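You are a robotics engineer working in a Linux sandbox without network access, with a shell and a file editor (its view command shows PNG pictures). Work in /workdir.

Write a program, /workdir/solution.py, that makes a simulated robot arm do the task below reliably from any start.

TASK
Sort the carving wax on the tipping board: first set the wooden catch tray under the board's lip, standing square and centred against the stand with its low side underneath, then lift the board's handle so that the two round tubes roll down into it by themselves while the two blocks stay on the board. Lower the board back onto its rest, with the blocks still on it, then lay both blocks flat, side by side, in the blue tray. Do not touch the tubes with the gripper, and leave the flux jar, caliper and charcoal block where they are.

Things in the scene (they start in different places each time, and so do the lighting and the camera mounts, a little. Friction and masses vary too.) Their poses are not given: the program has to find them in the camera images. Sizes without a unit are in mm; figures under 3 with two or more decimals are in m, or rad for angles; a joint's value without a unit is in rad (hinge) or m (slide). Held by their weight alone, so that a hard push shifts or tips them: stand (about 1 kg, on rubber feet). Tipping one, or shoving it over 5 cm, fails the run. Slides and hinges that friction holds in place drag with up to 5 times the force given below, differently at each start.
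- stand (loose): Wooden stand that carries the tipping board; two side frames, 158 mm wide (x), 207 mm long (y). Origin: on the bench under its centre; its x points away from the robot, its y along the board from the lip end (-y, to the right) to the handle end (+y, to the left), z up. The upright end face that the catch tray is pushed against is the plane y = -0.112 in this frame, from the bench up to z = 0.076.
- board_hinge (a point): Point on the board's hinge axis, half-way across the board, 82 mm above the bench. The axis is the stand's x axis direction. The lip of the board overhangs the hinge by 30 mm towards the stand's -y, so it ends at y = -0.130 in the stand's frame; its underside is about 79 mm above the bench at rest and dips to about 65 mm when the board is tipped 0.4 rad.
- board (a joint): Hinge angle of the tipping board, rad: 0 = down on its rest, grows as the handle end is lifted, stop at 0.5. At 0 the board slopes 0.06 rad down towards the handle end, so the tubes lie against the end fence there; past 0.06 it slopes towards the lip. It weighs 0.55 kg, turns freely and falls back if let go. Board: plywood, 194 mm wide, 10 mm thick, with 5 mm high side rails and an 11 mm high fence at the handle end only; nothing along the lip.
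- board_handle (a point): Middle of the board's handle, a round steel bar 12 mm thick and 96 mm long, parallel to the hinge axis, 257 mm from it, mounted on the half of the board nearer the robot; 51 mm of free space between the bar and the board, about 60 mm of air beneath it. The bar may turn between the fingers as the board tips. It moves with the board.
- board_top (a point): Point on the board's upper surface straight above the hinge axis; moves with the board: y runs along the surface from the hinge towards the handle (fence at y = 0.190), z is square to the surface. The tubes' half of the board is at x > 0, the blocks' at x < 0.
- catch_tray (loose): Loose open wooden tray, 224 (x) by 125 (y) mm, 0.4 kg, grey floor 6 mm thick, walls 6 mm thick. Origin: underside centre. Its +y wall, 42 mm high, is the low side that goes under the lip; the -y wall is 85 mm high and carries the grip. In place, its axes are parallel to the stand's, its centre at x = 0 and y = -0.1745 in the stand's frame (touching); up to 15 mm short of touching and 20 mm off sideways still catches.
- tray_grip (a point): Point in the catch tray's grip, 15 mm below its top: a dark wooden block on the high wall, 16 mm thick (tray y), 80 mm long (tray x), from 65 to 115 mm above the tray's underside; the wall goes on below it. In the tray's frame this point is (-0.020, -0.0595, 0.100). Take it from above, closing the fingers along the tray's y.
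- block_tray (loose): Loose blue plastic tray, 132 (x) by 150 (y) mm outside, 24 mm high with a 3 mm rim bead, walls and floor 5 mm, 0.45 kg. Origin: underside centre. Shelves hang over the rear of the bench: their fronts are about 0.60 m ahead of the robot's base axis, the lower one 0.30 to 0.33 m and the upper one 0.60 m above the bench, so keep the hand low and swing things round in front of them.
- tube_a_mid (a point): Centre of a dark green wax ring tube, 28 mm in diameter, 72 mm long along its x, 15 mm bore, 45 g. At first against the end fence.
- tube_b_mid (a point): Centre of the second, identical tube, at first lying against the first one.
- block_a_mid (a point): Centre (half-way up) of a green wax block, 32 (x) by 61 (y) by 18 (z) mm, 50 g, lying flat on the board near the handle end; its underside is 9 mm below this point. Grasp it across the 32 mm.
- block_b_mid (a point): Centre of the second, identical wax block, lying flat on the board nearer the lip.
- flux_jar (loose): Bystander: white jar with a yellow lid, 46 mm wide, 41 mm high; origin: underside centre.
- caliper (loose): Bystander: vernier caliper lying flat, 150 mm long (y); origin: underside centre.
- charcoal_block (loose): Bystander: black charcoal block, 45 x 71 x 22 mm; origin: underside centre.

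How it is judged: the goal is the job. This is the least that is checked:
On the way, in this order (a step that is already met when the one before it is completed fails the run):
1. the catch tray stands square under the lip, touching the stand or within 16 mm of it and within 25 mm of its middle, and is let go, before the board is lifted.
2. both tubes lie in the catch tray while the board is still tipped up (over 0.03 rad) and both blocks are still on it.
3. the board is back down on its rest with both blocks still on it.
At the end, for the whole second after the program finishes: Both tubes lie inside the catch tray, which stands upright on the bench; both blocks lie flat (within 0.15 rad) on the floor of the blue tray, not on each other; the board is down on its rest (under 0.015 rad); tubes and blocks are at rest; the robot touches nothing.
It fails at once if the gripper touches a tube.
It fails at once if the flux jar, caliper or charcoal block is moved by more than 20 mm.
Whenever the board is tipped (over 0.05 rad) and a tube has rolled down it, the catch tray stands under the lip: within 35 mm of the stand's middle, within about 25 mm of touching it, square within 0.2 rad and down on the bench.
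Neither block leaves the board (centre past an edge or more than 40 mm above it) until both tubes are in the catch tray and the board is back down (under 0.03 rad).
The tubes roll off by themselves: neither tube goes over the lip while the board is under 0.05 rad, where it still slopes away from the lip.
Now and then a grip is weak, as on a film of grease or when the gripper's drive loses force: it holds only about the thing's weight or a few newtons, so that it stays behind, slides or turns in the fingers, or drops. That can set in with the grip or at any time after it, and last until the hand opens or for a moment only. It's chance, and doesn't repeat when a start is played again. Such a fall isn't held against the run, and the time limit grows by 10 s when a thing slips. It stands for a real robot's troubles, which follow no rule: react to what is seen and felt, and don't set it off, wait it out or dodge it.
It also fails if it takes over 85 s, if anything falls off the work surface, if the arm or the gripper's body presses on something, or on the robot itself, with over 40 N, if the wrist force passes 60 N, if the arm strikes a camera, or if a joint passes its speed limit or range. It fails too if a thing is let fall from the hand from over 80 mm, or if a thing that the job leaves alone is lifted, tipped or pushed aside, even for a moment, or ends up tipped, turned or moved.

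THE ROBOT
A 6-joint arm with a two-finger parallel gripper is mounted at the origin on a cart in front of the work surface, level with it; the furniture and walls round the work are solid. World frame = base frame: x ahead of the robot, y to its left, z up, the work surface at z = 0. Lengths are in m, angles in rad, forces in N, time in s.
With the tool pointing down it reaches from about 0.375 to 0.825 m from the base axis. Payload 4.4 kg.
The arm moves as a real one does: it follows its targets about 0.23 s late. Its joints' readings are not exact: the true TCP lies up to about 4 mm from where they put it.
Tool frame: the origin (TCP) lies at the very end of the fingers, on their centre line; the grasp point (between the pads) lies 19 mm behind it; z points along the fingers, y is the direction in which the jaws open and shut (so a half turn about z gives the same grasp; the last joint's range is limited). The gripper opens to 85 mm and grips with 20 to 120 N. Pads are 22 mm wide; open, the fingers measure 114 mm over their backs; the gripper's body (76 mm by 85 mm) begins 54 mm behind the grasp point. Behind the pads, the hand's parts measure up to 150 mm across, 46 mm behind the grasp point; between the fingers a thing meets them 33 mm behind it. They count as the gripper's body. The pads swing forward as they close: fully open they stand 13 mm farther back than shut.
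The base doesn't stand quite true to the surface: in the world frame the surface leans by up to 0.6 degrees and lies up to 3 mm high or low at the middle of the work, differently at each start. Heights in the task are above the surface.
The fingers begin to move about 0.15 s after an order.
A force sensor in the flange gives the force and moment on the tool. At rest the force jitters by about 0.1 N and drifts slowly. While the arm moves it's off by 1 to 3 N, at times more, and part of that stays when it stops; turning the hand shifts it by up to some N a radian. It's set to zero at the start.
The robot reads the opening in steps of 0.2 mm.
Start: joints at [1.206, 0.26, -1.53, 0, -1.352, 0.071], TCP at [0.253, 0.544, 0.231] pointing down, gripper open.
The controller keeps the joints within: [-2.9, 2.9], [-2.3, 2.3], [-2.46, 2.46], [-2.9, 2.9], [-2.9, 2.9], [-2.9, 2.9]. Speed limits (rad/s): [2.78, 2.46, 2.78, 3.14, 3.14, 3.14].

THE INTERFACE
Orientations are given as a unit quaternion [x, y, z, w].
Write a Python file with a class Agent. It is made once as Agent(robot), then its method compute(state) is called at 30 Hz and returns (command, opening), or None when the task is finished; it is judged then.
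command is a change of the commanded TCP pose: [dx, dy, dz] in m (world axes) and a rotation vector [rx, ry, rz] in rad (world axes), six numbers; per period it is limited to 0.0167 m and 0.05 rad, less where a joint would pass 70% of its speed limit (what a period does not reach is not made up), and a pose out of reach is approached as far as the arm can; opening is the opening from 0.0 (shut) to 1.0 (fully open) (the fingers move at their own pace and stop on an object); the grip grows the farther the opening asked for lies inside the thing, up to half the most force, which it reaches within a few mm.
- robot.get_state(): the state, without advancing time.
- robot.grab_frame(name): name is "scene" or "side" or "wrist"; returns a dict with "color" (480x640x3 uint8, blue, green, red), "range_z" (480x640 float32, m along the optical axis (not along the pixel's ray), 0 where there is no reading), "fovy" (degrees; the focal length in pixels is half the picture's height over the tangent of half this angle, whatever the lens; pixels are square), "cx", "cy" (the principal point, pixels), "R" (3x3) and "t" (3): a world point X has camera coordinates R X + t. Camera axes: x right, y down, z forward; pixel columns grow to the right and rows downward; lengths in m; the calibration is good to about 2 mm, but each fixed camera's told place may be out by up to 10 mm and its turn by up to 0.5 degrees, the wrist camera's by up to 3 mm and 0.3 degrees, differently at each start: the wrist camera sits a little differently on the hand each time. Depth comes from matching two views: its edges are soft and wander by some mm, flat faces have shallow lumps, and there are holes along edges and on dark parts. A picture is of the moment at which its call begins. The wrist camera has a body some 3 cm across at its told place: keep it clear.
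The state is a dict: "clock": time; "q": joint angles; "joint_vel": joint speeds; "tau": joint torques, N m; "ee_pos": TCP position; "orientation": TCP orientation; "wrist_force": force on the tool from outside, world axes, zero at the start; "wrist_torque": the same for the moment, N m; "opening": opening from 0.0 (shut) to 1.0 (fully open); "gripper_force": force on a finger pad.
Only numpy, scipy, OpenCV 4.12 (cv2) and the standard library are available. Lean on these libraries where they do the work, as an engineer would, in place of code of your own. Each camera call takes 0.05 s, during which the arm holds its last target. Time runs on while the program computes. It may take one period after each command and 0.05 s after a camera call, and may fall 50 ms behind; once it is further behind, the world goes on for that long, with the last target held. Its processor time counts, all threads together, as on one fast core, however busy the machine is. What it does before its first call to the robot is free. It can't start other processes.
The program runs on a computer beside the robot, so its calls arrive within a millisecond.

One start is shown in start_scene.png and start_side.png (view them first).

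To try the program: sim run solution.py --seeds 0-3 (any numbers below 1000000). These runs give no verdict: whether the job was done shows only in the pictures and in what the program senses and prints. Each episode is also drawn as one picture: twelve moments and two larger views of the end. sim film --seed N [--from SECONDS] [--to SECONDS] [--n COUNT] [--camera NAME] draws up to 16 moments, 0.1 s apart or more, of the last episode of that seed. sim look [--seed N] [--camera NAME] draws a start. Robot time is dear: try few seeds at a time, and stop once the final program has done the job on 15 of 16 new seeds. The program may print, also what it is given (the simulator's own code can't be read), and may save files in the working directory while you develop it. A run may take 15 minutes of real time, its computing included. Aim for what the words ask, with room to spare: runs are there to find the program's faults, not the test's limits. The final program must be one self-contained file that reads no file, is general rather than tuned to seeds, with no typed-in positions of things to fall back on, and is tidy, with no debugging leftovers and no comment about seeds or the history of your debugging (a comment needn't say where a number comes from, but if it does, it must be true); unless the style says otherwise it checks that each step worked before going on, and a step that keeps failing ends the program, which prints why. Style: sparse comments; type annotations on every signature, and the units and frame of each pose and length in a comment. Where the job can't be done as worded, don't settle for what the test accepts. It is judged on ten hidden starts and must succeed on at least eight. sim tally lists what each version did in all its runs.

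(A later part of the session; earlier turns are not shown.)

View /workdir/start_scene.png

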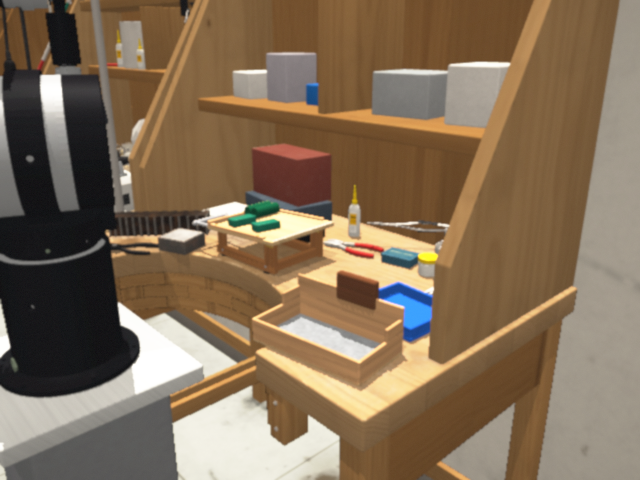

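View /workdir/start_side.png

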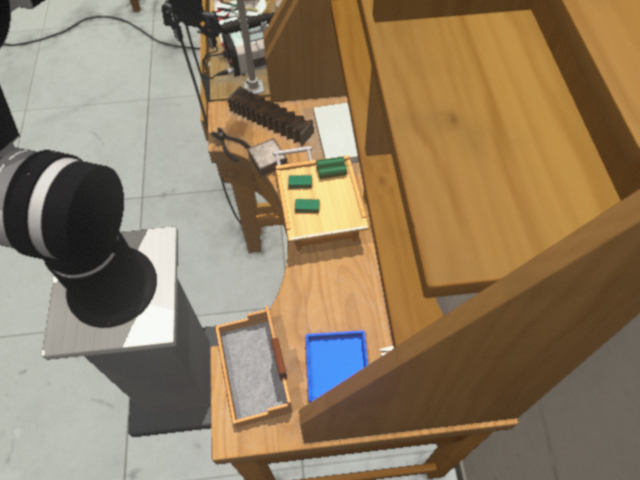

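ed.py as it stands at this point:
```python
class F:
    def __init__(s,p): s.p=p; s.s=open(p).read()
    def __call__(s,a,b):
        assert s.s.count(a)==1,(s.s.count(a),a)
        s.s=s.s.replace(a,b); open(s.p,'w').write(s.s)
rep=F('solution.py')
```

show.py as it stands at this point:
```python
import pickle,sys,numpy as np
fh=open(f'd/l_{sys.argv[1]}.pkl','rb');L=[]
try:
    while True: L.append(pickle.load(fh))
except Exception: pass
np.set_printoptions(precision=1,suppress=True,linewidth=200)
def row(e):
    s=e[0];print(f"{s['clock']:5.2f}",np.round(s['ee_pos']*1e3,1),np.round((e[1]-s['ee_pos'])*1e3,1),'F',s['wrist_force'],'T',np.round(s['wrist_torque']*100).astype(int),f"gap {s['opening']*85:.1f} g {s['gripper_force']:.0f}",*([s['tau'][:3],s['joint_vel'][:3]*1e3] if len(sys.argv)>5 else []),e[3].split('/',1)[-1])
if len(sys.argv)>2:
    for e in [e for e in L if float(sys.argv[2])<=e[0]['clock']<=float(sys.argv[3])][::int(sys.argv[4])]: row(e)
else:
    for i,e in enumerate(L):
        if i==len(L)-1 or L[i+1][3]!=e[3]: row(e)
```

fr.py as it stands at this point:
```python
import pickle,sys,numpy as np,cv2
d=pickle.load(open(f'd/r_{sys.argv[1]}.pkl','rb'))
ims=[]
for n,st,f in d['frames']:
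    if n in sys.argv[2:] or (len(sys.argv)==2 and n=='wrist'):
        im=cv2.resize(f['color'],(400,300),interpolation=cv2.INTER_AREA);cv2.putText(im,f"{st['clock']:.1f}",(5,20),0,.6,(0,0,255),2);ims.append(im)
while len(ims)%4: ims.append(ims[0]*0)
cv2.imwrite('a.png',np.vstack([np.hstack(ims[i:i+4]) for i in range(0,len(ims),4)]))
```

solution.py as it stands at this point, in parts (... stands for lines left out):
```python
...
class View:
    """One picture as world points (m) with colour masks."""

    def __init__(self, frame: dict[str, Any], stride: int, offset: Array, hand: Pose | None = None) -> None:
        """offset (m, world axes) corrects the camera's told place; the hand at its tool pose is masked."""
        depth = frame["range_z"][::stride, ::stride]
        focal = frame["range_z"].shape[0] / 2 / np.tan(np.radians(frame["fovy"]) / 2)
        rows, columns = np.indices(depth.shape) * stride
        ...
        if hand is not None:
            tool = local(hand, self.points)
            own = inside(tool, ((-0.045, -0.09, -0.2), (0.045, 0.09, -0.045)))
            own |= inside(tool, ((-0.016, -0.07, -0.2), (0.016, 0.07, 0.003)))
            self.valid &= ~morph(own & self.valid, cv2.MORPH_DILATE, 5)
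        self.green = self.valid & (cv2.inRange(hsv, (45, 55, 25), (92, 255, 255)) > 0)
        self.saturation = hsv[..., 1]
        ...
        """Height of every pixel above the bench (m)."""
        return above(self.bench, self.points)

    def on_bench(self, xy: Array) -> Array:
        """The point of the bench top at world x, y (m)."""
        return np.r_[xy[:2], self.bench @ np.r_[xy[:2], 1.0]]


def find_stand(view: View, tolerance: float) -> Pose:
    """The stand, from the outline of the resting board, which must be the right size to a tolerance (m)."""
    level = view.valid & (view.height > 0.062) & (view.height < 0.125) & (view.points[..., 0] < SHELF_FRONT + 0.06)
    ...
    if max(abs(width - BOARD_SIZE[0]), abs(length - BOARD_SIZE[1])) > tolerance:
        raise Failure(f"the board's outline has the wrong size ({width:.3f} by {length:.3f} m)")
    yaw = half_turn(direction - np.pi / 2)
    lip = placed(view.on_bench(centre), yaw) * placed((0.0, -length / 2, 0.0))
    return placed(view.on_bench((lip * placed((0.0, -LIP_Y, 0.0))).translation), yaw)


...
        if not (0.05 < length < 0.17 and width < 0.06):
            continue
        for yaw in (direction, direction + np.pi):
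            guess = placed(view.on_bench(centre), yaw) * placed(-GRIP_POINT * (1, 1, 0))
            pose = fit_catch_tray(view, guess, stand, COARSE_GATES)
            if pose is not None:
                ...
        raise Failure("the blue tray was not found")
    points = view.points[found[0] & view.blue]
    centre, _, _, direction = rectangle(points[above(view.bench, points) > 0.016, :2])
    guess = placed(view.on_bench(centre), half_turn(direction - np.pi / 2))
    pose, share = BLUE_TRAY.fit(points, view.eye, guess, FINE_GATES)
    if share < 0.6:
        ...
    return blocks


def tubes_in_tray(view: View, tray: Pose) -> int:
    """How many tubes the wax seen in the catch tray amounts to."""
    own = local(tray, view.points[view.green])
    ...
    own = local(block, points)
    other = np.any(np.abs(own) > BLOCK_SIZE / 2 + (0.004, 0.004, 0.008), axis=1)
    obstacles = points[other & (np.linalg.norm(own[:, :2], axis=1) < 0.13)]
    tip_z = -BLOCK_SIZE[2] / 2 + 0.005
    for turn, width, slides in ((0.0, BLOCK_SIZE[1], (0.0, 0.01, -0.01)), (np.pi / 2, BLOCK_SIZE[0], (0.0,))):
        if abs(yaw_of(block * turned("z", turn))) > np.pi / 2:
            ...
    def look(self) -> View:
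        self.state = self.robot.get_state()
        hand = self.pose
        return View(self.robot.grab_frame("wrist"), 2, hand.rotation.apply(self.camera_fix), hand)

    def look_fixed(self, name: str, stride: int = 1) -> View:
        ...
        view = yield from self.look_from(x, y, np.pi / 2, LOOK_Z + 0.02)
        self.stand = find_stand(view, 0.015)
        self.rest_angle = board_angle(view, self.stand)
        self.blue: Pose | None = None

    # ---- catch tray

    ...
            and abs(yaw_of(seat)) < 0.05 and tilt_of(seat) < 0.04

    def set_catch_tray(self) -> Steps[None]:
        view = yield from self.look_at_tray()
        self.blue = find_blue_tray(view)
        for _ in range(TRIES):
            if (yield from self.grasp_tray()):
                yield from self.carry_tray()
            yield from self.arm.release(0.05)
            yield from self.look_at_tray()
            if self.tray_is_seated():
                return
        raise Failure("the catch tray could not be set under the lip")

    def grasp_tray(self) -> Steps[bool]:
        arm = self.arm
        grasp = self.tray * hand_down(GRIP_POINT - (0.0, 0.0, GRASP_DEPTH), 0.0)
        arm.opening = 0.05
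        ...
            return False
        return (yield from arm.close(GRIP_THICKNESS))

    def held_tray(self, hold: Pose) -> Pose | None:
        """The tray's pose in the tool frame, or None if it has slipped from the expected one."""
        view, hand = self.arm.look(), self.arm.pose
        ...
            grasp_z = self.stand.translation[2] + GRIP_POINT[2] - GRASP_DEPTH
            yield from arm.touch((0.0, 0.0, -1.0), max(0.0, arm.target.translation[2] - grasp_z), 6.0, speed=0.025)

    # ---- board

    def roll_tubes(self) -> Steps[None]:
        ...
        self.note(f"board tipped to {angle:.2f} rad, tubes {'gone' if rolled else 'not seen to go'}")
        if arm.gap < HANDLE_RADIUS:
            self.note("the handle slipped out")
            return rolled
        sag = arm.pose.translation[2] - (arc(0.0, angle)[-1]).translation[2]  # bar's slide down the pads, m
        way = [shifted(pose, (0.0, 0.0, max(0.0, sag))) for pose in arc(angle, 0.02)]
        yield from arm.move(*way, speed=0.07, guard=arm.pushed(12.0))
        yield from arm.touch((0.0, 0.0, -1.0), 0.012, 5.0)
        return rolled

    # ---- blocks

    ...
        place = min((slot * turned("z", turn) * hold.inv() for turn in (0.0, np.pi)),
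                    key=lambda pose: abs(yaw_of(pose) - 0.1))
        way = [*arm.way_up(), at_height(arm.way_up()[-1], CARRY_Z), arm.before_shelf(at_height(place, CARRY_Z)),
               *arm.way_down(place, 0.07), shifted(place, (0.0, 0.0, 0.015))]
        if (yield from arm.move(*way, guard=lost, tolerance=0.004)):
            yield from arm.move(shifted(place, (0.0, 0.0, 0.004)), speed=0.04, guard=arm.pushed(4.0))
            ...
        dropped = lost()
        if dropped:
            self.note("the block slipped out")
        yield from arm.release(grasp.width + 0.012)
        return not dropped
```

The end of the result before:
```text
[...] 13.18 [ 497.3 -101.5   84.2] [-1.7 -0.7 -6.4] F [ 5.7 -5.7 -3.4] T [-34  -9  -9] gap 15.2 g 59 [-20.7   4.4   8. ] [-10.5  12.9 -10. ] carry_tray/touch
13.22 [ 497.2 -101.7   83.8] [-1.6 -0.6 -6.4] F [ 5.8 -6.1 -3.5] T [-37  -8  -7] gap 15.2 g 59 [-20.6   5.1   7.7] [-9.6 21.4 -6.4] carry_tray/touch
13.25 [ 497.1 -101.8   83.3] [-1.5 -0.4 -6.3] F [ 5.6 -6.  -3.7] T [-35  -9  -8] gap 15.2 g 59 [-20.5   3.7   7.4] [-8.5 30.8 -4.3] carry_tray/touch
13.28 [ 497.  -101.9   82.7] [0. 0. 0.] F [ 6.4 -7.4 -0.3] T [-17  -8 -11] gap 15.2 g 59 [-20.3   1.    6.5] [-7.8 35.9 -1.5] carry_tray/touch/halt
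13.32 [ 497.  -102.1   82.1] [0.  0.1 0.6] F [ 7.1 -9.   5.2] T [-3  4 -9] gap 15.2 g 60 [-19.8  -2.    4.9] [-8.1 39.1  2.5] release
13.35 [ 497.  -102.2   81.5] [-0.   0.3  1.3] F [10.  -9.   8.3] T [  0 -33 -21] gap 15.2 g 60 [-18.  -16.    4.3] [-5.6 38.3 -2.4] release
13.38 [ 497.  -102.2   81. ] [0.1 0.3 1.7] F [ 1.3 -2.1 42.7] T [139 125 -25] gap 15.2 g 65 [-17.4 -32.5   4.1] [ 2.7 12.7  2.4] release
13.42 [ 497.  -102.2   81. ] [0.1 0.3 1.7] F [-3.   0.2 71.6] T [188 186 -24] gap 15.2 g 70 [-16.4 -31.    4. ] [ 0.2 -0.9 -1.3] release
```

```bash
cd /workdir; python3 - <<'E'
from ed import *
def between(a,b): i=rep.s.index(a); return rep.s[i:rep.s.index(b,i)]
rep(between("    def on_bench","def find_stand"),'''    def on_bench(self, xy: Array, yaw: float) -> Pose:
        """The pose that lies on the bench top at world x, y (m), turned by yaw (rad)."""
        lean = Pose.from_rotation(Rotation.from_rotvec([self.bench[1], -self.bench[0], 0.0]))
        return placed((xy[0], xy[1], self.bench @ (xy[0], xy[1], 1.0))) * lean * turned("z", yaw)


''')
rep('''    lip = placed(view.on_bench(centre), yaw) * placed((0.0, -length / 2, 0.0))
    return placed(view.on_bench((lip * placed((0.0, -LIP_Y, 0.0))).translation), yaw)''','''    return view.on_bench(centre, yaw) * placed((0.0, -length / 2 - LIP_Y, 0.0))''')
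rep("placed(view.on_bench(centre), yaw) * placed(-GRIP","view.on_bench(centre, yaw) * placed(-GRIP")
rep("placed(view.on_bench(centre), half_turn(direction - np.pi / 2))","view.on_bench(centre, half_turn(direction - np.pi / 2))")
rep("""            own |= inside(tool, ((-0.016, -0.07, -0.2), (0.016, 0.07, 0.003)))
""","""            own |= inside(tool, ((-0.016, -0.07, -0.2), (0.016, 0.07, 0.003))) & (np.abs(tool[..., 1]) > gap / 2 - 0.002)
""")
rep('''hand: Pose | None = None) -> None:
        """offset (m, world axes) corrects the camera's told place; the hand at its tool pose is masked."""''','''hand: Pose | None = None,
                 gap: float = 0.0) -> None:
        """offset (m, world axes) corrects the camera's told place; a hand with its pads gap (m) apart is masked."""''')
rep("self.camera_fix), hand)","self.camera_fix), hand, self.gap)")
rep("tip_z = -BLOCK_SIZE[2] / 2 + 0.005","tip_z = -BLOCK_SIZE[2] / 2 + 0.006")
rep("""def tubes_in_tray""",'''def air_under_block(view: View, hand: Pose, blue: Pose) -> float | None:
    """Distance (m) from the held block's lowest edge down to the blue tray's floor; None if no block is held."""
    held = view.green & inside(local(hand, view.points), ((-0.05, -0.035, -0.04), (0.05, 0.035, 0.012)))
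    if held.sum() < 150:
        return None
    patch, normal = flat_patch(view, held)
    top = view.points[patch]
    along = hand.rotation.apply([1.0, 0.0, 0.0])
    slope = abs(along @ normal) / normal[2]
    middle = top[:, 2].mean() - (hand.translation[:2] - top[:, :2].mean(0)) @ normal[:2] / normal[2]
    lowest = middle - BLOCK_SIZE[2] * normal[2] - slope * BLOCK_SIZE[0] / 2
    floor = view.points[view.blue & inside(local(blue, view.points), ((-0.05, -0.06, -0.005), (0.05, 0.06, 0.013)))]
    return float(lowest - (np.median(floor[:, 2]) if len(floor) > 100 else blue.translation[2] + BLUE_FLOOR))


def tubes_in_tray''')
rep("""TRIES = 4
""","""TRIES = 4
RELEASE_AIR = 0.003  # m left under a thing that is let go: the arm is too stiff to press it down gently
""")
rep(between("    def held_tray","    # ---- board"),'''    def tray_watch(self, hold: Pose) -> Guard:
        """A guard that is true once the tray, at a pose in the tool frame, is lost or moves in the fingers."""
        arm = self.arm
        view = arm.look()
        floor = view.valid & inside(local(arm.pose * hold, view.points), ((-0.09, -0.04, -0.01), (0.09, 0.04, 0.02)))
        due = arm.state["clock"]

        def slipped() -> bool:
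            nonlocal due
            if abs(arm.gap - GRIP_THICKNESS) > 0.005:
                return True
            if arm.state["clock"] < due:
                return False
            due = arm.state["clock"] + 0.35
            depth = arm.robot.grab_frame("wrist")["range_z"][::WRIST_STRIDE, ::WRIST_STRIDE]
            return bool(np.median(np.abs(depth - view.depth)[floor]) > 0.007)

        return slipped

    def check_hold(self, hold: Pose) -> tuple[Pose | None, View]:
        """The tray's pose in the tool frame, or None if it has slipped from the expected one."""
        view, hand = self.arm.look(), self.arm.pose
        self.tray = hand * hold
        tray = fit_catch_tray(view, self.tray, self.stand, (0.04, 0.03) + FINE_GATES)
        if tray is None:
            return None, view
        slip, self.tray = self.tray.inv() * tray, tray
        firm = slip.rotation.magnitude() < 0.06 and np.linalg.norm(slip.apply(GRIP_POINT) - GRIP_POINT) < 0.008
        return (hand.inv() * tray if firm else None), view

    def carry_tray(self, bench: Pose) -> Steps[None]:
        """Carry the held tray from over its spot on the bench to the stand; put it down early if it slips."""
        arm = self.arm
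        hold = arm.pose.inv() * self.tray  # tray in the tool frame
        seat = self.stand * placed((0.0, TRAY_SEAT_Y, 0.0))
        far = np.linalg.norm(local(seat, bench.translation)) > 0.03
        lift = CARRY_LIFT if far else 0.015
        for goal in (bench * placed((0.0, 0.0, lift)), seat * placed((0.0, -lift, lift))):
            arrived = yield from arm.move(goal * hold.inv(), speed=0.28, guard=self.tray_watch(hold), tolerance=0.003)
            if not arrived:
                yield from arm.wait(0.3)
            hold, view = self.check_hold(hold)
            if hold is None or not arrived:
                self.note("the catch tray slipped")
                yield from self.lower_slipped_tray(view)
                return
        seat = view.on_bench(seat.translation, yaw_of(seat))
        way_in = [(0.0, -0.022, 0.029), (0.0, -0.010, 0.018)] if far else []  # m, in the seat's frame
        way_in.append((0.0, -0.007, RELEASE_AIR + 0.002))
        if (yield from arm.move(*[seat * placed(point) * hold.inv() for point in way_in], speed=0.07,
                                guard=arm.pushed(6.0))):
            yield from arm.touch(seat.rotation.apply([0.0, 1.0, 0.0]), 0.016, 3.0)
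        self.tray = arm.pose * hold

    def lower_slipped_tray(self, view: View) -> Steps[None]:
        """Lower a tray that still hangs in the fingers to just above the bench or the blue tray's rim."""
        arm = self.arm
        underside = self.tray.apply(CATCH_TRAY.points[CATCH_TRAY.normals[:, 2] < 0])
        over_rim = inside(local(self.blue, underside)[:, :2], BLUE_TRAY.outline(0.005))
        air = np.min(above(view.bench, underside) - over_rim * BLUE_TRAY.points[:, 2].max())
        if arm.gap > GRIP_THICKNESS / 2 and air > 2 * RELEASE_AIR:
            yield from arm.move(shifted(arm.target, (0.0, 0.0, 2 * RELEASE_AIR - air)), speed=0.04,
                                guard=arm.pushed(4.0))

''')
rep(between("        view = yield from self.look_at_tray()\n        self.blue","    def grasp_tray"),'''        view = yield from self.look_at_tray()
        self.blue = find_blue_tray(view)
        for _ in range(TRIES):
            if (yield from self.grasp_tray()):
                yield from self.carry_tray(view.on_bench(self.tray.translation, yaw_of(self.tray)))
            yield from self.arm.release(0.05)
            view = yield from self.look_at_tray()
            if self.tray_is_seated():
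                self.blue = find_blue_tray(view)
                return
        raise Failure("the catch tray could not be set under the lip")

''')
rep("        self.blue: Pose | None = None\n","")
rep("depth = frame[\"range_z\"][::stride, ::stride]","depth = self.depth = frame[\"range_z\"][::stride, ::stride]")
rep('grab_frame("wrist"), 2,','grab_frame("wrist"), WRIST_STRIDE,')
rep("TRIES = 4\n","TRIES = 4\nWRIST_STRIDE = 2  # pixels\n")
rep(between("        sag = arm.pose","        return rolled\n\n    # ---- blocks"),'''        sag = arm.pose.translation[2] - arc(0.0, angle)[-1].translation[2]  # bar's slide down the pads, m
        self.note(f"sag {sag*1000:.1f}")
        way = [shifted(pose, (0.0, 0.0, max(0.0, sag))) for pose in arc(angle, 0.05) + arc(0.05, RELEASE_AIR / HANDLE_ARM)]
        yield from arm.move(*way, speed=0.07, guard=arm.pushed(12.0))
''')
rep(between("               *arm.way_down(place, 0.07)","        yield from arm.release(grasp.width + 0.012)"),'''               *arm.way_down(place, 0.09), shifted(place, (0.0, 0.0, 0.030))]
        arrived = yield from arm.move(*way, guard=lost, tolerance=0.004)
        air = air_under_block(arm.look(), arm.pose, self.blue) if arrived else None
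        self.note(f"air {air} {arm.pose.translation[2]-place.translation[2]}")
        if air is not None:
            yield from arm.move(at_height(arm.target, arm.pose.translation[2] - air + RELEASE_AIR), speed=0.05,
                                guard=arm.pushed(4.0))
        dropped = lost()
        if dropped:
            self.note("the block slipped out")
''')
E
cat solution.py tail.py > dev.py; sim run dev.py --seeds 0; python3 show.py 8130; python3 fr.py 8130
```

View /workdir/a.png

```text
seed 0: stopped at 44.53 s: the program stopped with an error, or used up its computing time (44.53 s)
  peaks (forces smoothed over 0.04 s; joint_speed as a share of its limit): {'wrist_N': 29.03, 'joint_speed': 0.46}
  printed:
    Traceback (most recent call last):
      File "/workdir/dev.py", line 981, in compute
        _pk.dump(dict(log=s.log,frames=s.rob.frames,**{k:getattr(s,k).as_matrix() for k in ('stand','tray','blue','side_stand') if getattr(s,k,None) is not None}),open(f'd/r_{s.rob.id}.pkl','wb'))
        ~~~~~~~~^^^^^^^^^^^^^^^^^^^^^^^^^^^^^^^^^^^^^^^^^^^^^^^^^^^^^^^^^^^^^^^^^^^^^^^^^^^^^^^^^^^^^^^^^^^^^^^^^^^^^^^^^^^^^^^^^^^^^^^^^^^^^^^^^^^^^^^^^^^^^^^^^^^^^^^^^^^^^^^^^^^^^^^^^^^^^^^^^^^^
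    OSError: [Errno 27] File too large
    id 8130
     14.7 s  catch tray: 0 mm off centre, -4 mm from the stand, turned -0.009 rad
     21.2 s  board tipped to 0.19 rad, tubes gone
     21.2 s  sag -0.6
     24.9 s  board at 0.005 rad, 2 tubes in the catch tray
     30.9 s  air 0.03398213837595943 0.03366968975523397
     33.8 s  1 of 2 blocks lie in the blue tray
     41.8 s  air 0.02982889184433689 0.03273571100585945
     44.5 s  2 of 2 blocks lie in the blue tray
     44.5 s  done: tubes in the catch tray, board down, blocks in the blue tray
seed 0 drawn, picture: /workdir/pics/film_27_0.png
1 run
 2.58 [486.   74.6 250. ] [ 3.9 -3.2  0. ] F [-3.1 -0.  -0.1] T [-2  9  0] gap 85.0 g 0 look_from/move
 4.63 [ 374.8 -310.9  240.2] [ 1.5 -4.6 -0.2] F [-3.9  0.1 -0.3] T [-1 13  1] gap 85.0 g 0 look_at_tray/look_from/move
 6.48 [ 381.2 -301.4   80.9] [ 1.3 -1.2 -1.4] F [-4.3 -0.1 -0.1] T [ 0 13  1] gap 50.0 g 0 grasp_tray/move
 6.75 [ 382.6 -302.4   80.1] [-0.1 -0.3 -0.7] F [-3.9  0.4  0.1] T [ 1 13  0] gap 39.2 g 0 grasp_tray/close/wait
 6.92 [ 382.8 -302.5   80.1] [-0.4 -0.1 -0.6] F [-2.8 10.1 19.8] T [163 -54  -8] gap 15.2 g 59 grasp_tray/close
 7.02 [ 382.8 -302.6   80.1] [-0.4 -0.1 -0.6] F [-3.1  0.6 20.9] T [ 18 -37 -10] gap 15.2 g 62 grasp_tray/close/wait
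11.67 [ 494.9 -113.9   88.4] [ 0.5  0.6 -2.9] F [ 5.7 -6.2 -4. ] T [-36  -9  -8] gap 15.2 g 58 carry_tray/move
12.83 [ 496.3 -102.1   86.4] [-0.1  2.8 -0.8] F [ 5.9 -6.2 -3.3] T [-45  -8 -11] gap 15.2 g 59 carry_tray/touch
12.87 [ 496.3 -101.7   86.4] [0. 0. 0.] F [ 4.8 -9.3 -3.4] T [-108    8  -27] gap 15.2 g 59 carry_tray/touch/halt
13.27 [ 496.6 -100.8   87.1] [-0.3 -1.  -0.6] F [ 5.7 -6.2 -0.1] T [-21 -21  -7] gap 45.8 g 0 release
14.70 [483.5 -90.5 235.5] [0.7 0.6 4.5] F [ 5.8 -6.   0.2] T [-21 -19  -8] gap 50.0 g 0 look_at_tray/look_from/move
16.68 [483.4 283.  160.7] [ 0.8  4.  -0.7] F [ 5.2 -5.6 -0.4] T [-18 -19  -7] gap 39.9 g 0 tip_board/look_from/move
18.47 [495.7 289.1  53.1] [ 0.8  0.5 -2.8] F [ 6.  -5.9 -0.9] T [-20 -20  -8] gap 39.9 g 0 tip_board/move
18.73 [496.5 289.6  50.6] [-0.  -0.  -0.2] F [ 5.5 -5.5 -0.2] T [-20 -19  -8] gap 29.3 g 0 tip_board/close/wait
18.90 [496.7 289.7  50.6] [-0.2 -0.1 -0.3] F [ 5.3 -8.   5.5] T [-55 -10 -13] gap 9.9 g 58 tip_board/close
19.00 [496.7 289.7  50.6] [-0.2 -0.1 -0.3] F [ 5.  -8.5  5.5] T [-57  -5 -13] gap 9.9 g 58 tip_board/close/wait
20.07 [497.3 288.   97. ] [-0.5 -0.6  2.6] F [ 5.1 -5.3 -6.3] T [ 50   1 -14] gap 9.9 g 58 tip_board/move
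21.22 [496.8 287.3 100. ] [-0.   0.  -0.4] F [ 5.8 -7.2 -3.1] T [-41  -8 -15] gap 9.9 g 61 tip_board/wait
22.40 [496.8 289.8  55.8] [-0.3 -0.1 -2.5] F [ 6.5 -2.5 -0. ] T [-23 -32 -12] gap 9.9 g 62 tip_board/move
22.77 [496.9 290.   54.4] [-0.3 -0.2 -1. ] F [ 6.  -5.9  0.1] T [-20 -22  -8] gap 35.5 g 0 release
24.87 [475.2  49.8 229. ] [ 0.6 -4.   1. ] F [ 5.6 -5.4 -0.3] T [-18 -18  -7] gap 39.9 g 0 look_from/move
26.95 [487.   92.   92.4] [ 1.1 -0.1 -1.8] F [ 5.6 -6.  -0.4] T [-20 -19  -7] gap 48.0 g 0 move_block/move
27.22 [487.9  92.2  90.8] [ 0.2 -0.4 -0.2] F [ 6.  -5.9 -0.3] T [-20 -22  -8] gap 37.4 g 0 move_block/close/wait
27.28 [488.   92.3  91. ] [ 0.  -0.4 -0.4] F [-0.2 -5.6 28.5] T [-38  99  -8] gap 30.4 g 59 move_block/close
27.38 [488.   92.3  90.9] [ 0.  -0.4 -0.4] F [-0.4 -5.8 27.8] T [-41 102  -7] gap 30.4 g 59 move_block/close/wait
31.83 [ 510.5 -291.    15.6] [ 0.6 -0.5 -2. ] F [ 5.8 -4.2 -0.5] T [-16 -21  -6] gap 30.2 g 59 move_block/move
32.10 [ 511.4 -291.5   14.8] [-0.2 -0.1 -1.1] F [ 5.7 -4.6  0.1] T [-14 -19  -6] gap 40.8 g 0 move_block/release
35.62 [477.3 107.6 228.4] [2.6 3.1 1.6] F [ 5.7 -5.1 -0.2] T [-17 -22  -7] gap 44.0 g 0 look_from/move
37.83 [492.4 161.9  88.5] [ 0.8  0.2 -1.9] F [ 6.  -6.6 -0.1] T [-22 -21  -7] gap 48.0 g 0 move_block/move
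38.10 [493.3 162.3  87.1] [-0.  -0.2 -0.4] F [ 5.9 -7.   0.2] T [-23 -20  -8] gap 37.4 g 0 move_block/close/wait
38.17 [493.4 162.3  87.2] [-0.1 -0.2 -0.6] F [-1.4 -6.4 28.5] T [-35 117 -16] gap 30.4 g 59 move_block/close
38.27 [493.4 162.3  87.2] [-0.1 -0.2 -0.6] F [-1.2 -6.4 28. ] T [-31 123 -17] gap 30.4 g 59 move_block/close/wait
42.68 [ 504.7 -235.2   18.7] [ 1.  -0.7 -1.6] F [ 6.2 -4.6 -1. ] T [-16 -19  -6] gap 29.7 g 64 move_block/move
42.95 [ 505.6 -235.6   17.6] [ 0.  -0.4 -0.5] F [ 5.6 -4.4  0.6] T [-14 -18  -7] gap 40.5 g 0 move_block/release
44.45 [ 458.3 -247.5  184.9] [-1.7 -1.7  5.1] F [ 5.1 -4.2 -0.3] T [-18 -16  -7] gap 44.0 g 0 look_from/move
Traceback (most recent call last):
  File "/workdir/fr.py", line 2, in <module>
    d=pickle.load(open(f'd/r_{sys.argv[1]}.pkl','rb'))
_pickle.UnpicklingError: pickle data was truncated
```

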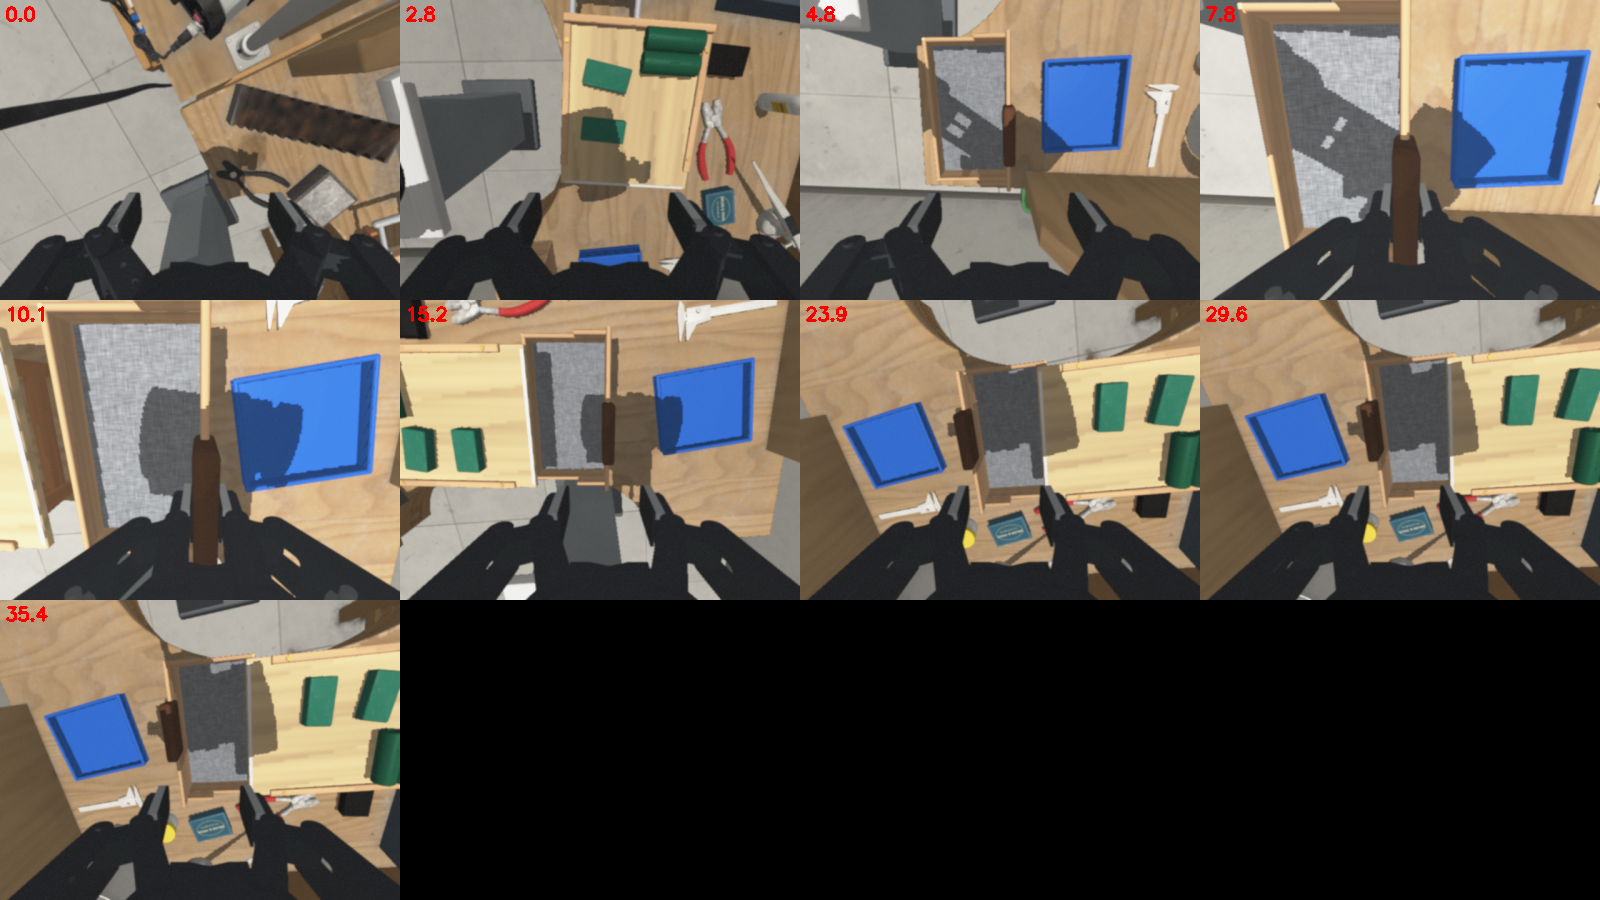

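View /workdir/pics/film_27_0.png

```bash
cd /workdir; ls -la d/r_*; python3 show.py 8130 19 22.8 3;  python3 show.py 8130 27.3 32 4; sim film --seed 0 --from 19.3 --to 22.6 --n 12 --camera side
```

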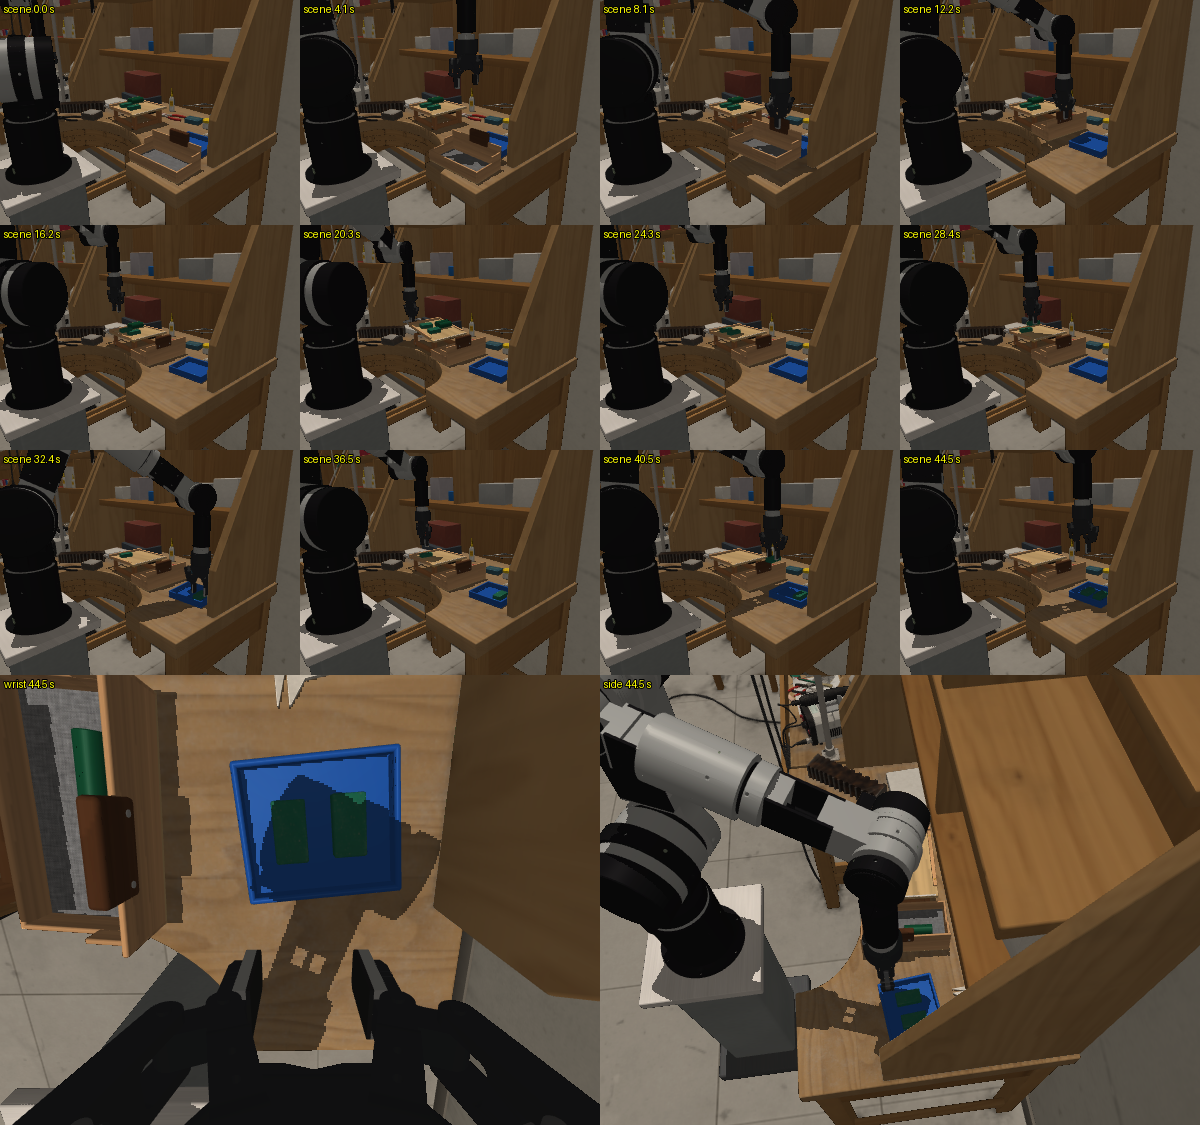

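```text
-rw-r--r-- 1 agent agent 67108864 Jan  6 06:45 d/r_8130.pkl
19.00 [496.7 289.7  50.6] [-0.2 -0.1 -0.3] F [ 5.  -8.5  5.5] T [-57  -5 -13] gap 9.9 g 58 tip_board/close/wait
19.10 [496.7 289.7  50.6] [-0.2 -0.1  2. ] F [ 5.3 -8.3  5.4] T [-57  -5 -13] gap 9.9 g 58 tip_board/move
19.20 [496.7 289.7  50.6] [-0.2 -0.1  7.6] F [ 5.2 -8.4  5.4] T [-56  -4 -13] gap 9.9 g 58 tip_board/move
19.30 [496.8 289.7  50.7] [-0.1 -0.1 14.3] F [  4.2 -10.1   0.2] T [-89   4 -12] gap 9.9 g 58 tip_board/move
19.40 [496.5 289.6  52.7] [ 0.2  0.  18.7] F [ 6.6 -5.  -5. ] T [ 10 -34 -11] gap 9.9 g 58 tip_board/move
19.50 [494.7 288.4  57.9] [ 2.   0.9 20.7] F [ 7.2 -3.7 -5.1] T [ 34 -48   0] gap 9.9 g 58 tip_board/move
19.60 [493.7 287.7  64.9] [ 3.   1.  20.1] F [ 7.2 -4.  -6. ] T [ 43 -46   4] gap 9.9 g 58 tip_board/move
19.70 [494.2 288.   73.3] [ 2.6  0.1 18.6] F [ 5.2 -5.3 -6.5] T [ 49 -15   2] gap 9.9 g 58 tip_board/move
19.80 [495.9 288.8  81.8] [ 0.9 -1.2 15.6] F [ 4.9 -3.9 -6.3] T [75 -8 -7] gap 9.9 g 58 tip_board/move
19.90 [496.9 288.7  88.9] [-0.1 -1.3 10.7] F [ 4.1 -4.6 -5.2] T [ 53   1 -13] gap 9.9 g 58 tip_board/move
20.00 [497.2 288.2  94.4] [-0.4 -0.8  5.2] F [ 4.8 -4.  -5.8] T [ 67   2 -15] gap 9.9 g 58 tip_board/move
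20.10 [497.2 287.9  97.9] [-0.5 -0.5  1.7] F [ 5.  -6.1 -6. ] T [ 44  -3 -16] gap 9.9 g 58 tip_board/wait
20.25 [497.1 287.6  99.5] [-0.4 -0.2  0.1] F [ 6.2 -5.  -6.3] T [ 63 -28 -16] gap 9.9 g 58 tip_board/wait
20.40 [497.  287.5  99.7] [-0.2 -0.1 -0.1] F [ 6.  -5.2 -6.1] T [ 66 -28 -13] gap 9.9 g 58 tip_board/wait
20.55 [496.9 287.5  99.8] [-0.1 -0.1 -0.2] F [ 6.4 -5.1 -6.1] T [ 68 -30 -13] gap 9.9 g 58 tip_board/wait
20.70 [496.9 287.4  99.8] [-0.1 -0.  -0.2] F [ 6.5 -7.5 -4. ] T [-46 -26 -16] gap 9.9 g 59 tip_board/wait
20.85 [496.7 287.3  99.9] [ 0.   0.  -0.2] F [ 6.  -5.6 -2.2] T [-16 -18 -14] gap 9.9 g 61 tip_board/wait
20.95 [496.7 287.3  99.9] [ 0.   0.  -0.2] F [ 6.2 -5.4 -2.2] T [-16 -19 -15] gap 9.9 g 61 tip_board/wait
21.05 [496.7 287.3  99.9] [ 0.   0.  -0.2] F [ 6.1 -5.6 -2.2] T [-16 -20 -15] gap 9.9 g 61 tip_board/wait
21.15 [496.7 287.3  99.9] [ 0.   0.  -0.2] F [ 6.2 -5.4 -2.4] T [-15 -19 -14] gap 9.9 g 61 tip_board/wait
21.25 [496.8 287.4 100.1] [-0.   0.  -0.8] F [ 5.1 -8.1 -3.4] T [-59   1 -15] gap 9.9 g 61 tip_board/move
21.40 [497.  287.5 100.5] [-0.2  0.4 -5.5] F [ 5.1 -8.4 -3.2] T [-71  -3 -16] gap 9.9 g 61 tip_board/move
21.50 [497.  287.5 100.5] [ -0.2   1.1 -11.9] F [ 5.  -8.4 -3.3] T [-69  -4 -16] gap 9.9 g 61 tip_board/move
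21.60 [497.  287.5 100.5] [ -0.2   1.7 -18.3] F [ 4.8 -8.5 -2. ] T [-68   1 -16] gap 9.9 g 61 tip_board/move
21.70 [499.5 289.2  98.6] [ -2.8   0.2 -22.7] F [ 3.2 -8.2 -1.6] T [-65  27 -32] gap 9.9 g 62 tip_board/move
21.80 [501.3 290.5  92.9] [ -4.6  -0.8 -23.4] F [ 2.9 -5.8 -0.7] T [-41  42 -39] gap 9.9 g 62 tip_board/move
21.90 [501.7 290.7  84.5] [ -5.   -0.9 -20. ] F [ 4.5 -1.7  0.3] T [ 14   9 -39] gap 9.9 g 62 tip_board/move
22.00 [499.8 289.4  74.9] [ -3.2   0.4 -15.5] F [ 5.9 -2.3  0.6] T [-14 -22 -26] gap 9.9 g 62 tip_board/move
22.10 [497.8 288.6  67.4] [ -1.2   1.2 -13.5] F [ 6.5 -3.7  0.9] T [-39 -33 -13] gap 9.9 g 61 tip_board/move
22.20 [497.3 289.2  62.4] [-0.7  0.5 -9. ] F [ 6.8 -2.8  0.4] T [-51 -34 -13] gap 9.9 g 61 tip_board/move
22.30 [497.2 289.8  58.5] [-0.6 -0.1 -5.1] F [ 7.1 -2.6 -0.1] T [-18 -33 -15] gap 9.9 g 62 tip_board/move
22.40 [496.8 289.8  55.8] [-0.3 -0.1 -2.5] F [ 6.5 -2.5 -0. ] T [-23 -32 -12] gap 9.9 g 62 tip_board/move
22.50 [496.8 289.9  54.7] [-0.2 -0.1 -1.3] F [ 6.8 -3.   0. ] T [-29 -31 -13] gap 9.9 g 62 release
22.60 [496.8 289.9  54.5] [-0.3 -0.2 -1.1] F [ 5.9 -3.6 -1.4] T [ -2 -23  -9] gap 11.2 g 14 release
22.70 [496.8 289.9  54.4] [-0.3 -0.2 -1. ] F [ 5.9 -5.8 -0.2] T [-21 -20  -7] gap 25.5 g 0 release
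22.80 [496.9 290.   54.4] [-0.3 -0.2 -0.2] F [ 6.1 -5.7 -0.1] T [-20 -20  -8] gap 39.4 g 0 look_from/move
27.32 [488.   92.3  91. ] [ 0.  -0.4 -0.4] F [-0.3 -5.8 27.7] T [-42 105  -7] gap 30.4 g 59 move_block/close/wait
27.45 [488.   92.3  90.9] [ 0.  -0.4  2.6] F [-0.4 -5.9 27.7] T [-40 104  -8] gap 30.4 g 59 move_block/move
27.58 [488.   92.3  90.9] [ 0.  -0.4 19.2] F [-0.2 -5.9 27.9] T [-39 103  -8] gap 30.4 g 59 move_block/move
27.72 [485.9  91.7  92.9] [ 2.1  0.2 31.3] F [ 6.3 -5.7 -1.6] T [-21 -24  -8] gap 30.2 g 59 move_block/move
27.85 [481.9  90.6 103.8] [ 2.8  1.3 21.2] F [ 4.3 -6.6 -0.9] T [-23 -15  -5] gap 30.2 g 59 move_block/move
27.98 [487.2  92.2 120.6] [-2.9 -0.4 11.9] F [ 6.3 -6.3 -0.3] T [-20 -23  -8] gap 30.2 g 59 move_block/move
28.12 [486.3  92.7 128.5] [-2.  -2.6 11.5] F [ 5.7 -5.8 -0.3] T [-19 -21  -7] gap 30.2 g 59 move_block/move
28.25 [483.8  92.1 133.5] [  0.5 -15.5   6.5] F [ 5.6 -6.2 -1.3] T [-21 -18  -7] gap 30.2 g 59 move_block/move
28.38 [484.4  89.4 138.1] [ -0.1 -37.5   1.9] F [ 6.2 -5.2 -0.8] T [-15 -19  -7] gap 30.2 g 59 move_block/move
28.52 [487.4  74.3 141.9] [ -3.  -55.8  -1.9] F [ 4.8 -6.5 -1.2] T [-18 -19  -7] gap 30.2 g 59 move_block/move
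28.65 [491.1  49.2 145.3] [ -6.6 -70.7  -5.3] F [ 6.8 -4.9  0.1] T [-14 -20  -7] gap 30.2 g 59 move_block/move
28.78 [491.4  15.6 145.6] [ -6.8 -81.1  -5.6] F [ 4.8 -5.8  0.2] T [-16 -18  -6] gap 30.2 g 59 move_block/move
28.92 [490.7 -24.3 145.6] [ -6.1 -87.1  -5.6] F [ 6.3 -5.2 -0.9] T [-15 -20  -8] gap 30.2 g 59 move_block/move
29.05 [487.3 -67.8 144.8] [ -2.6 -88.8  -4.8] F [ 5.9 -4.7  0.1] T [-17 -16  -6] gap 30.2 g 59 move_block/move
29.18 [ 487.2 -112.8  145.5] [ -2.5 -86.1  -5.5] F [ 6.1 -5.9 -0.5] T [-17 -19  -7] gap 30.2 g 59 move_block/move
29.32 [ 487.7 -157.2  145.5] [ -2.9 -78.7  -5.5] F [ 4.9 -5.5  0.5] T [-17 -18  -7] gap 30.2 g 59 move_block/move
29.45 [ 487.2 -198.4  144.8] [ -2.4 -66.8  -4.8] F [ 5.5 -5.1 -0.2] T [-20 -19  -6] gap 30.2 g 59 move_block/move
29.58 [ 486.8 -234.3  144.3] [ -2.  -50.3  -4.3] F [ 4.6 -4.6 -1. ] T [-20 -17  -6] gap 30.2 g 59 move_block/move
29.72 [ 486.5 -262.5  143.8] [ -1.7 -29.  -15.1] F [ 5.3 -4.7 -1.2] T [-18 -17  -6] gap 30.2 g 59 move_block/move
29.85 [ 485.7 -280.3  140.9] [ -0.9 -11.2 -34.4] F [ 6.3 -4.8 -0.4] T [-20 -21  -6] gap 30.2 g 59 move_block/move
29.98 [ 487.2 -288.3  128.6] [  0.4  -3.2 -37.8] F [ 6.2 -4.2 -0.5] T [-17 -18  -7] gap 30.2 g 59 move_block/move
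30.12 [ 489.8 -291.3  111.2] [ 12.   -0.3 -21.2] F [ 5.3 -4.9  0.5] T [-15 -19  -6] gap 30.2 g 59 move_block/move
30.25 [ 488.1 -290.4   93.8] [ 23.   -1.2 -10.4] F [ 4.6 -4.6 -1.6] T [-17 -13  -6] gap 30.2 g 59 move_block/move
30.38 [ 496.2 -290.9   85.8] [ 14.9  -0.6 -23.1] F [ 5.4 -4.  -1.2] T [-15 -15  -5] gap 30.2 g 59 move_block/move
30.52 [ 509.6 -293.    78.9] [  1.5   1.5 -34.8] F [ 6.  -5.3  0.8] T [-18 -23  -6] gap 30.2 g 59 move_block/move
30.65 [ 513.9 -293.3   63.6] [ -2.7   1.8 -22.6] F [ 5.2 -4.8 -0.7] T [-16 -18  -6] gap 30.2 g 59 move_block/move
30.78 [ 513.4 -292.8   49.4] [-2.3  1.3 -8.4] F [ 6. -4. -1.] T [-16 -23  -8] gap 30.2 g 59 move_block/move
30.97 [ 510.8 -291.4   42. ] [ 0.4 -0.1 -2.1] F [ 5.1 -4.6 -0.8] T [-14 -15  -6] gap 30.2 g 59 move_block/move
31.10 [ 511.5 -291.6   41.8] [-0.4  0.1 -6.1] F [ 5.2 -4.6 -0. ] T [-15 -18  -6] gap 30.2 g 59 move_block/move
31.23 [ 513.  -292.2   41.8] [ -1.8   0.7 -12. ] F [ 6.1 -4.4 -0.5] T [-17 -19  -6] gap 30.2 g 59 move_block/move
31.37 [ 513.  -292.2   38.3] [ -1.9   0.7 -15. ] F [ 5.  -4.8 -0.1] T [-15 -18  -6] gap 30.2 g 59 move_block/move
31.50 [ 511.8 -291.7   30.7] [ -0.7   0.2 -13.1] F [ 4.9 -4.5 -0. ] T [-16 -16  -6] gap 30.2 g 59 move_block/move
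31.63 [ 510.8 -291.2   22.7] [ 0.4 -0.3 -8.5] F [ 5.4 -4.2 -0.1] T [-14 -17  -6] gap 30.2 g 59 move_block/move
31.77 [ 510.4 -291.    17.1] [ 0.7 -0.5 -3.4] F [ 5.5 -3.9 -0.8] T [-14 -16  -5] gap 30.2 g 59 move_block/move
31.90 [ 510.7 -291.1   14.9] [ 0.4 -0.4 -1.3] F [ 5.7 -4.8 -0.8] T [-16 -19  -5] gap 30.2 g 59 move_block/release
picture: /workdir/pics/part_0_0.png
```

View /workdir/pics/part_0_0.png

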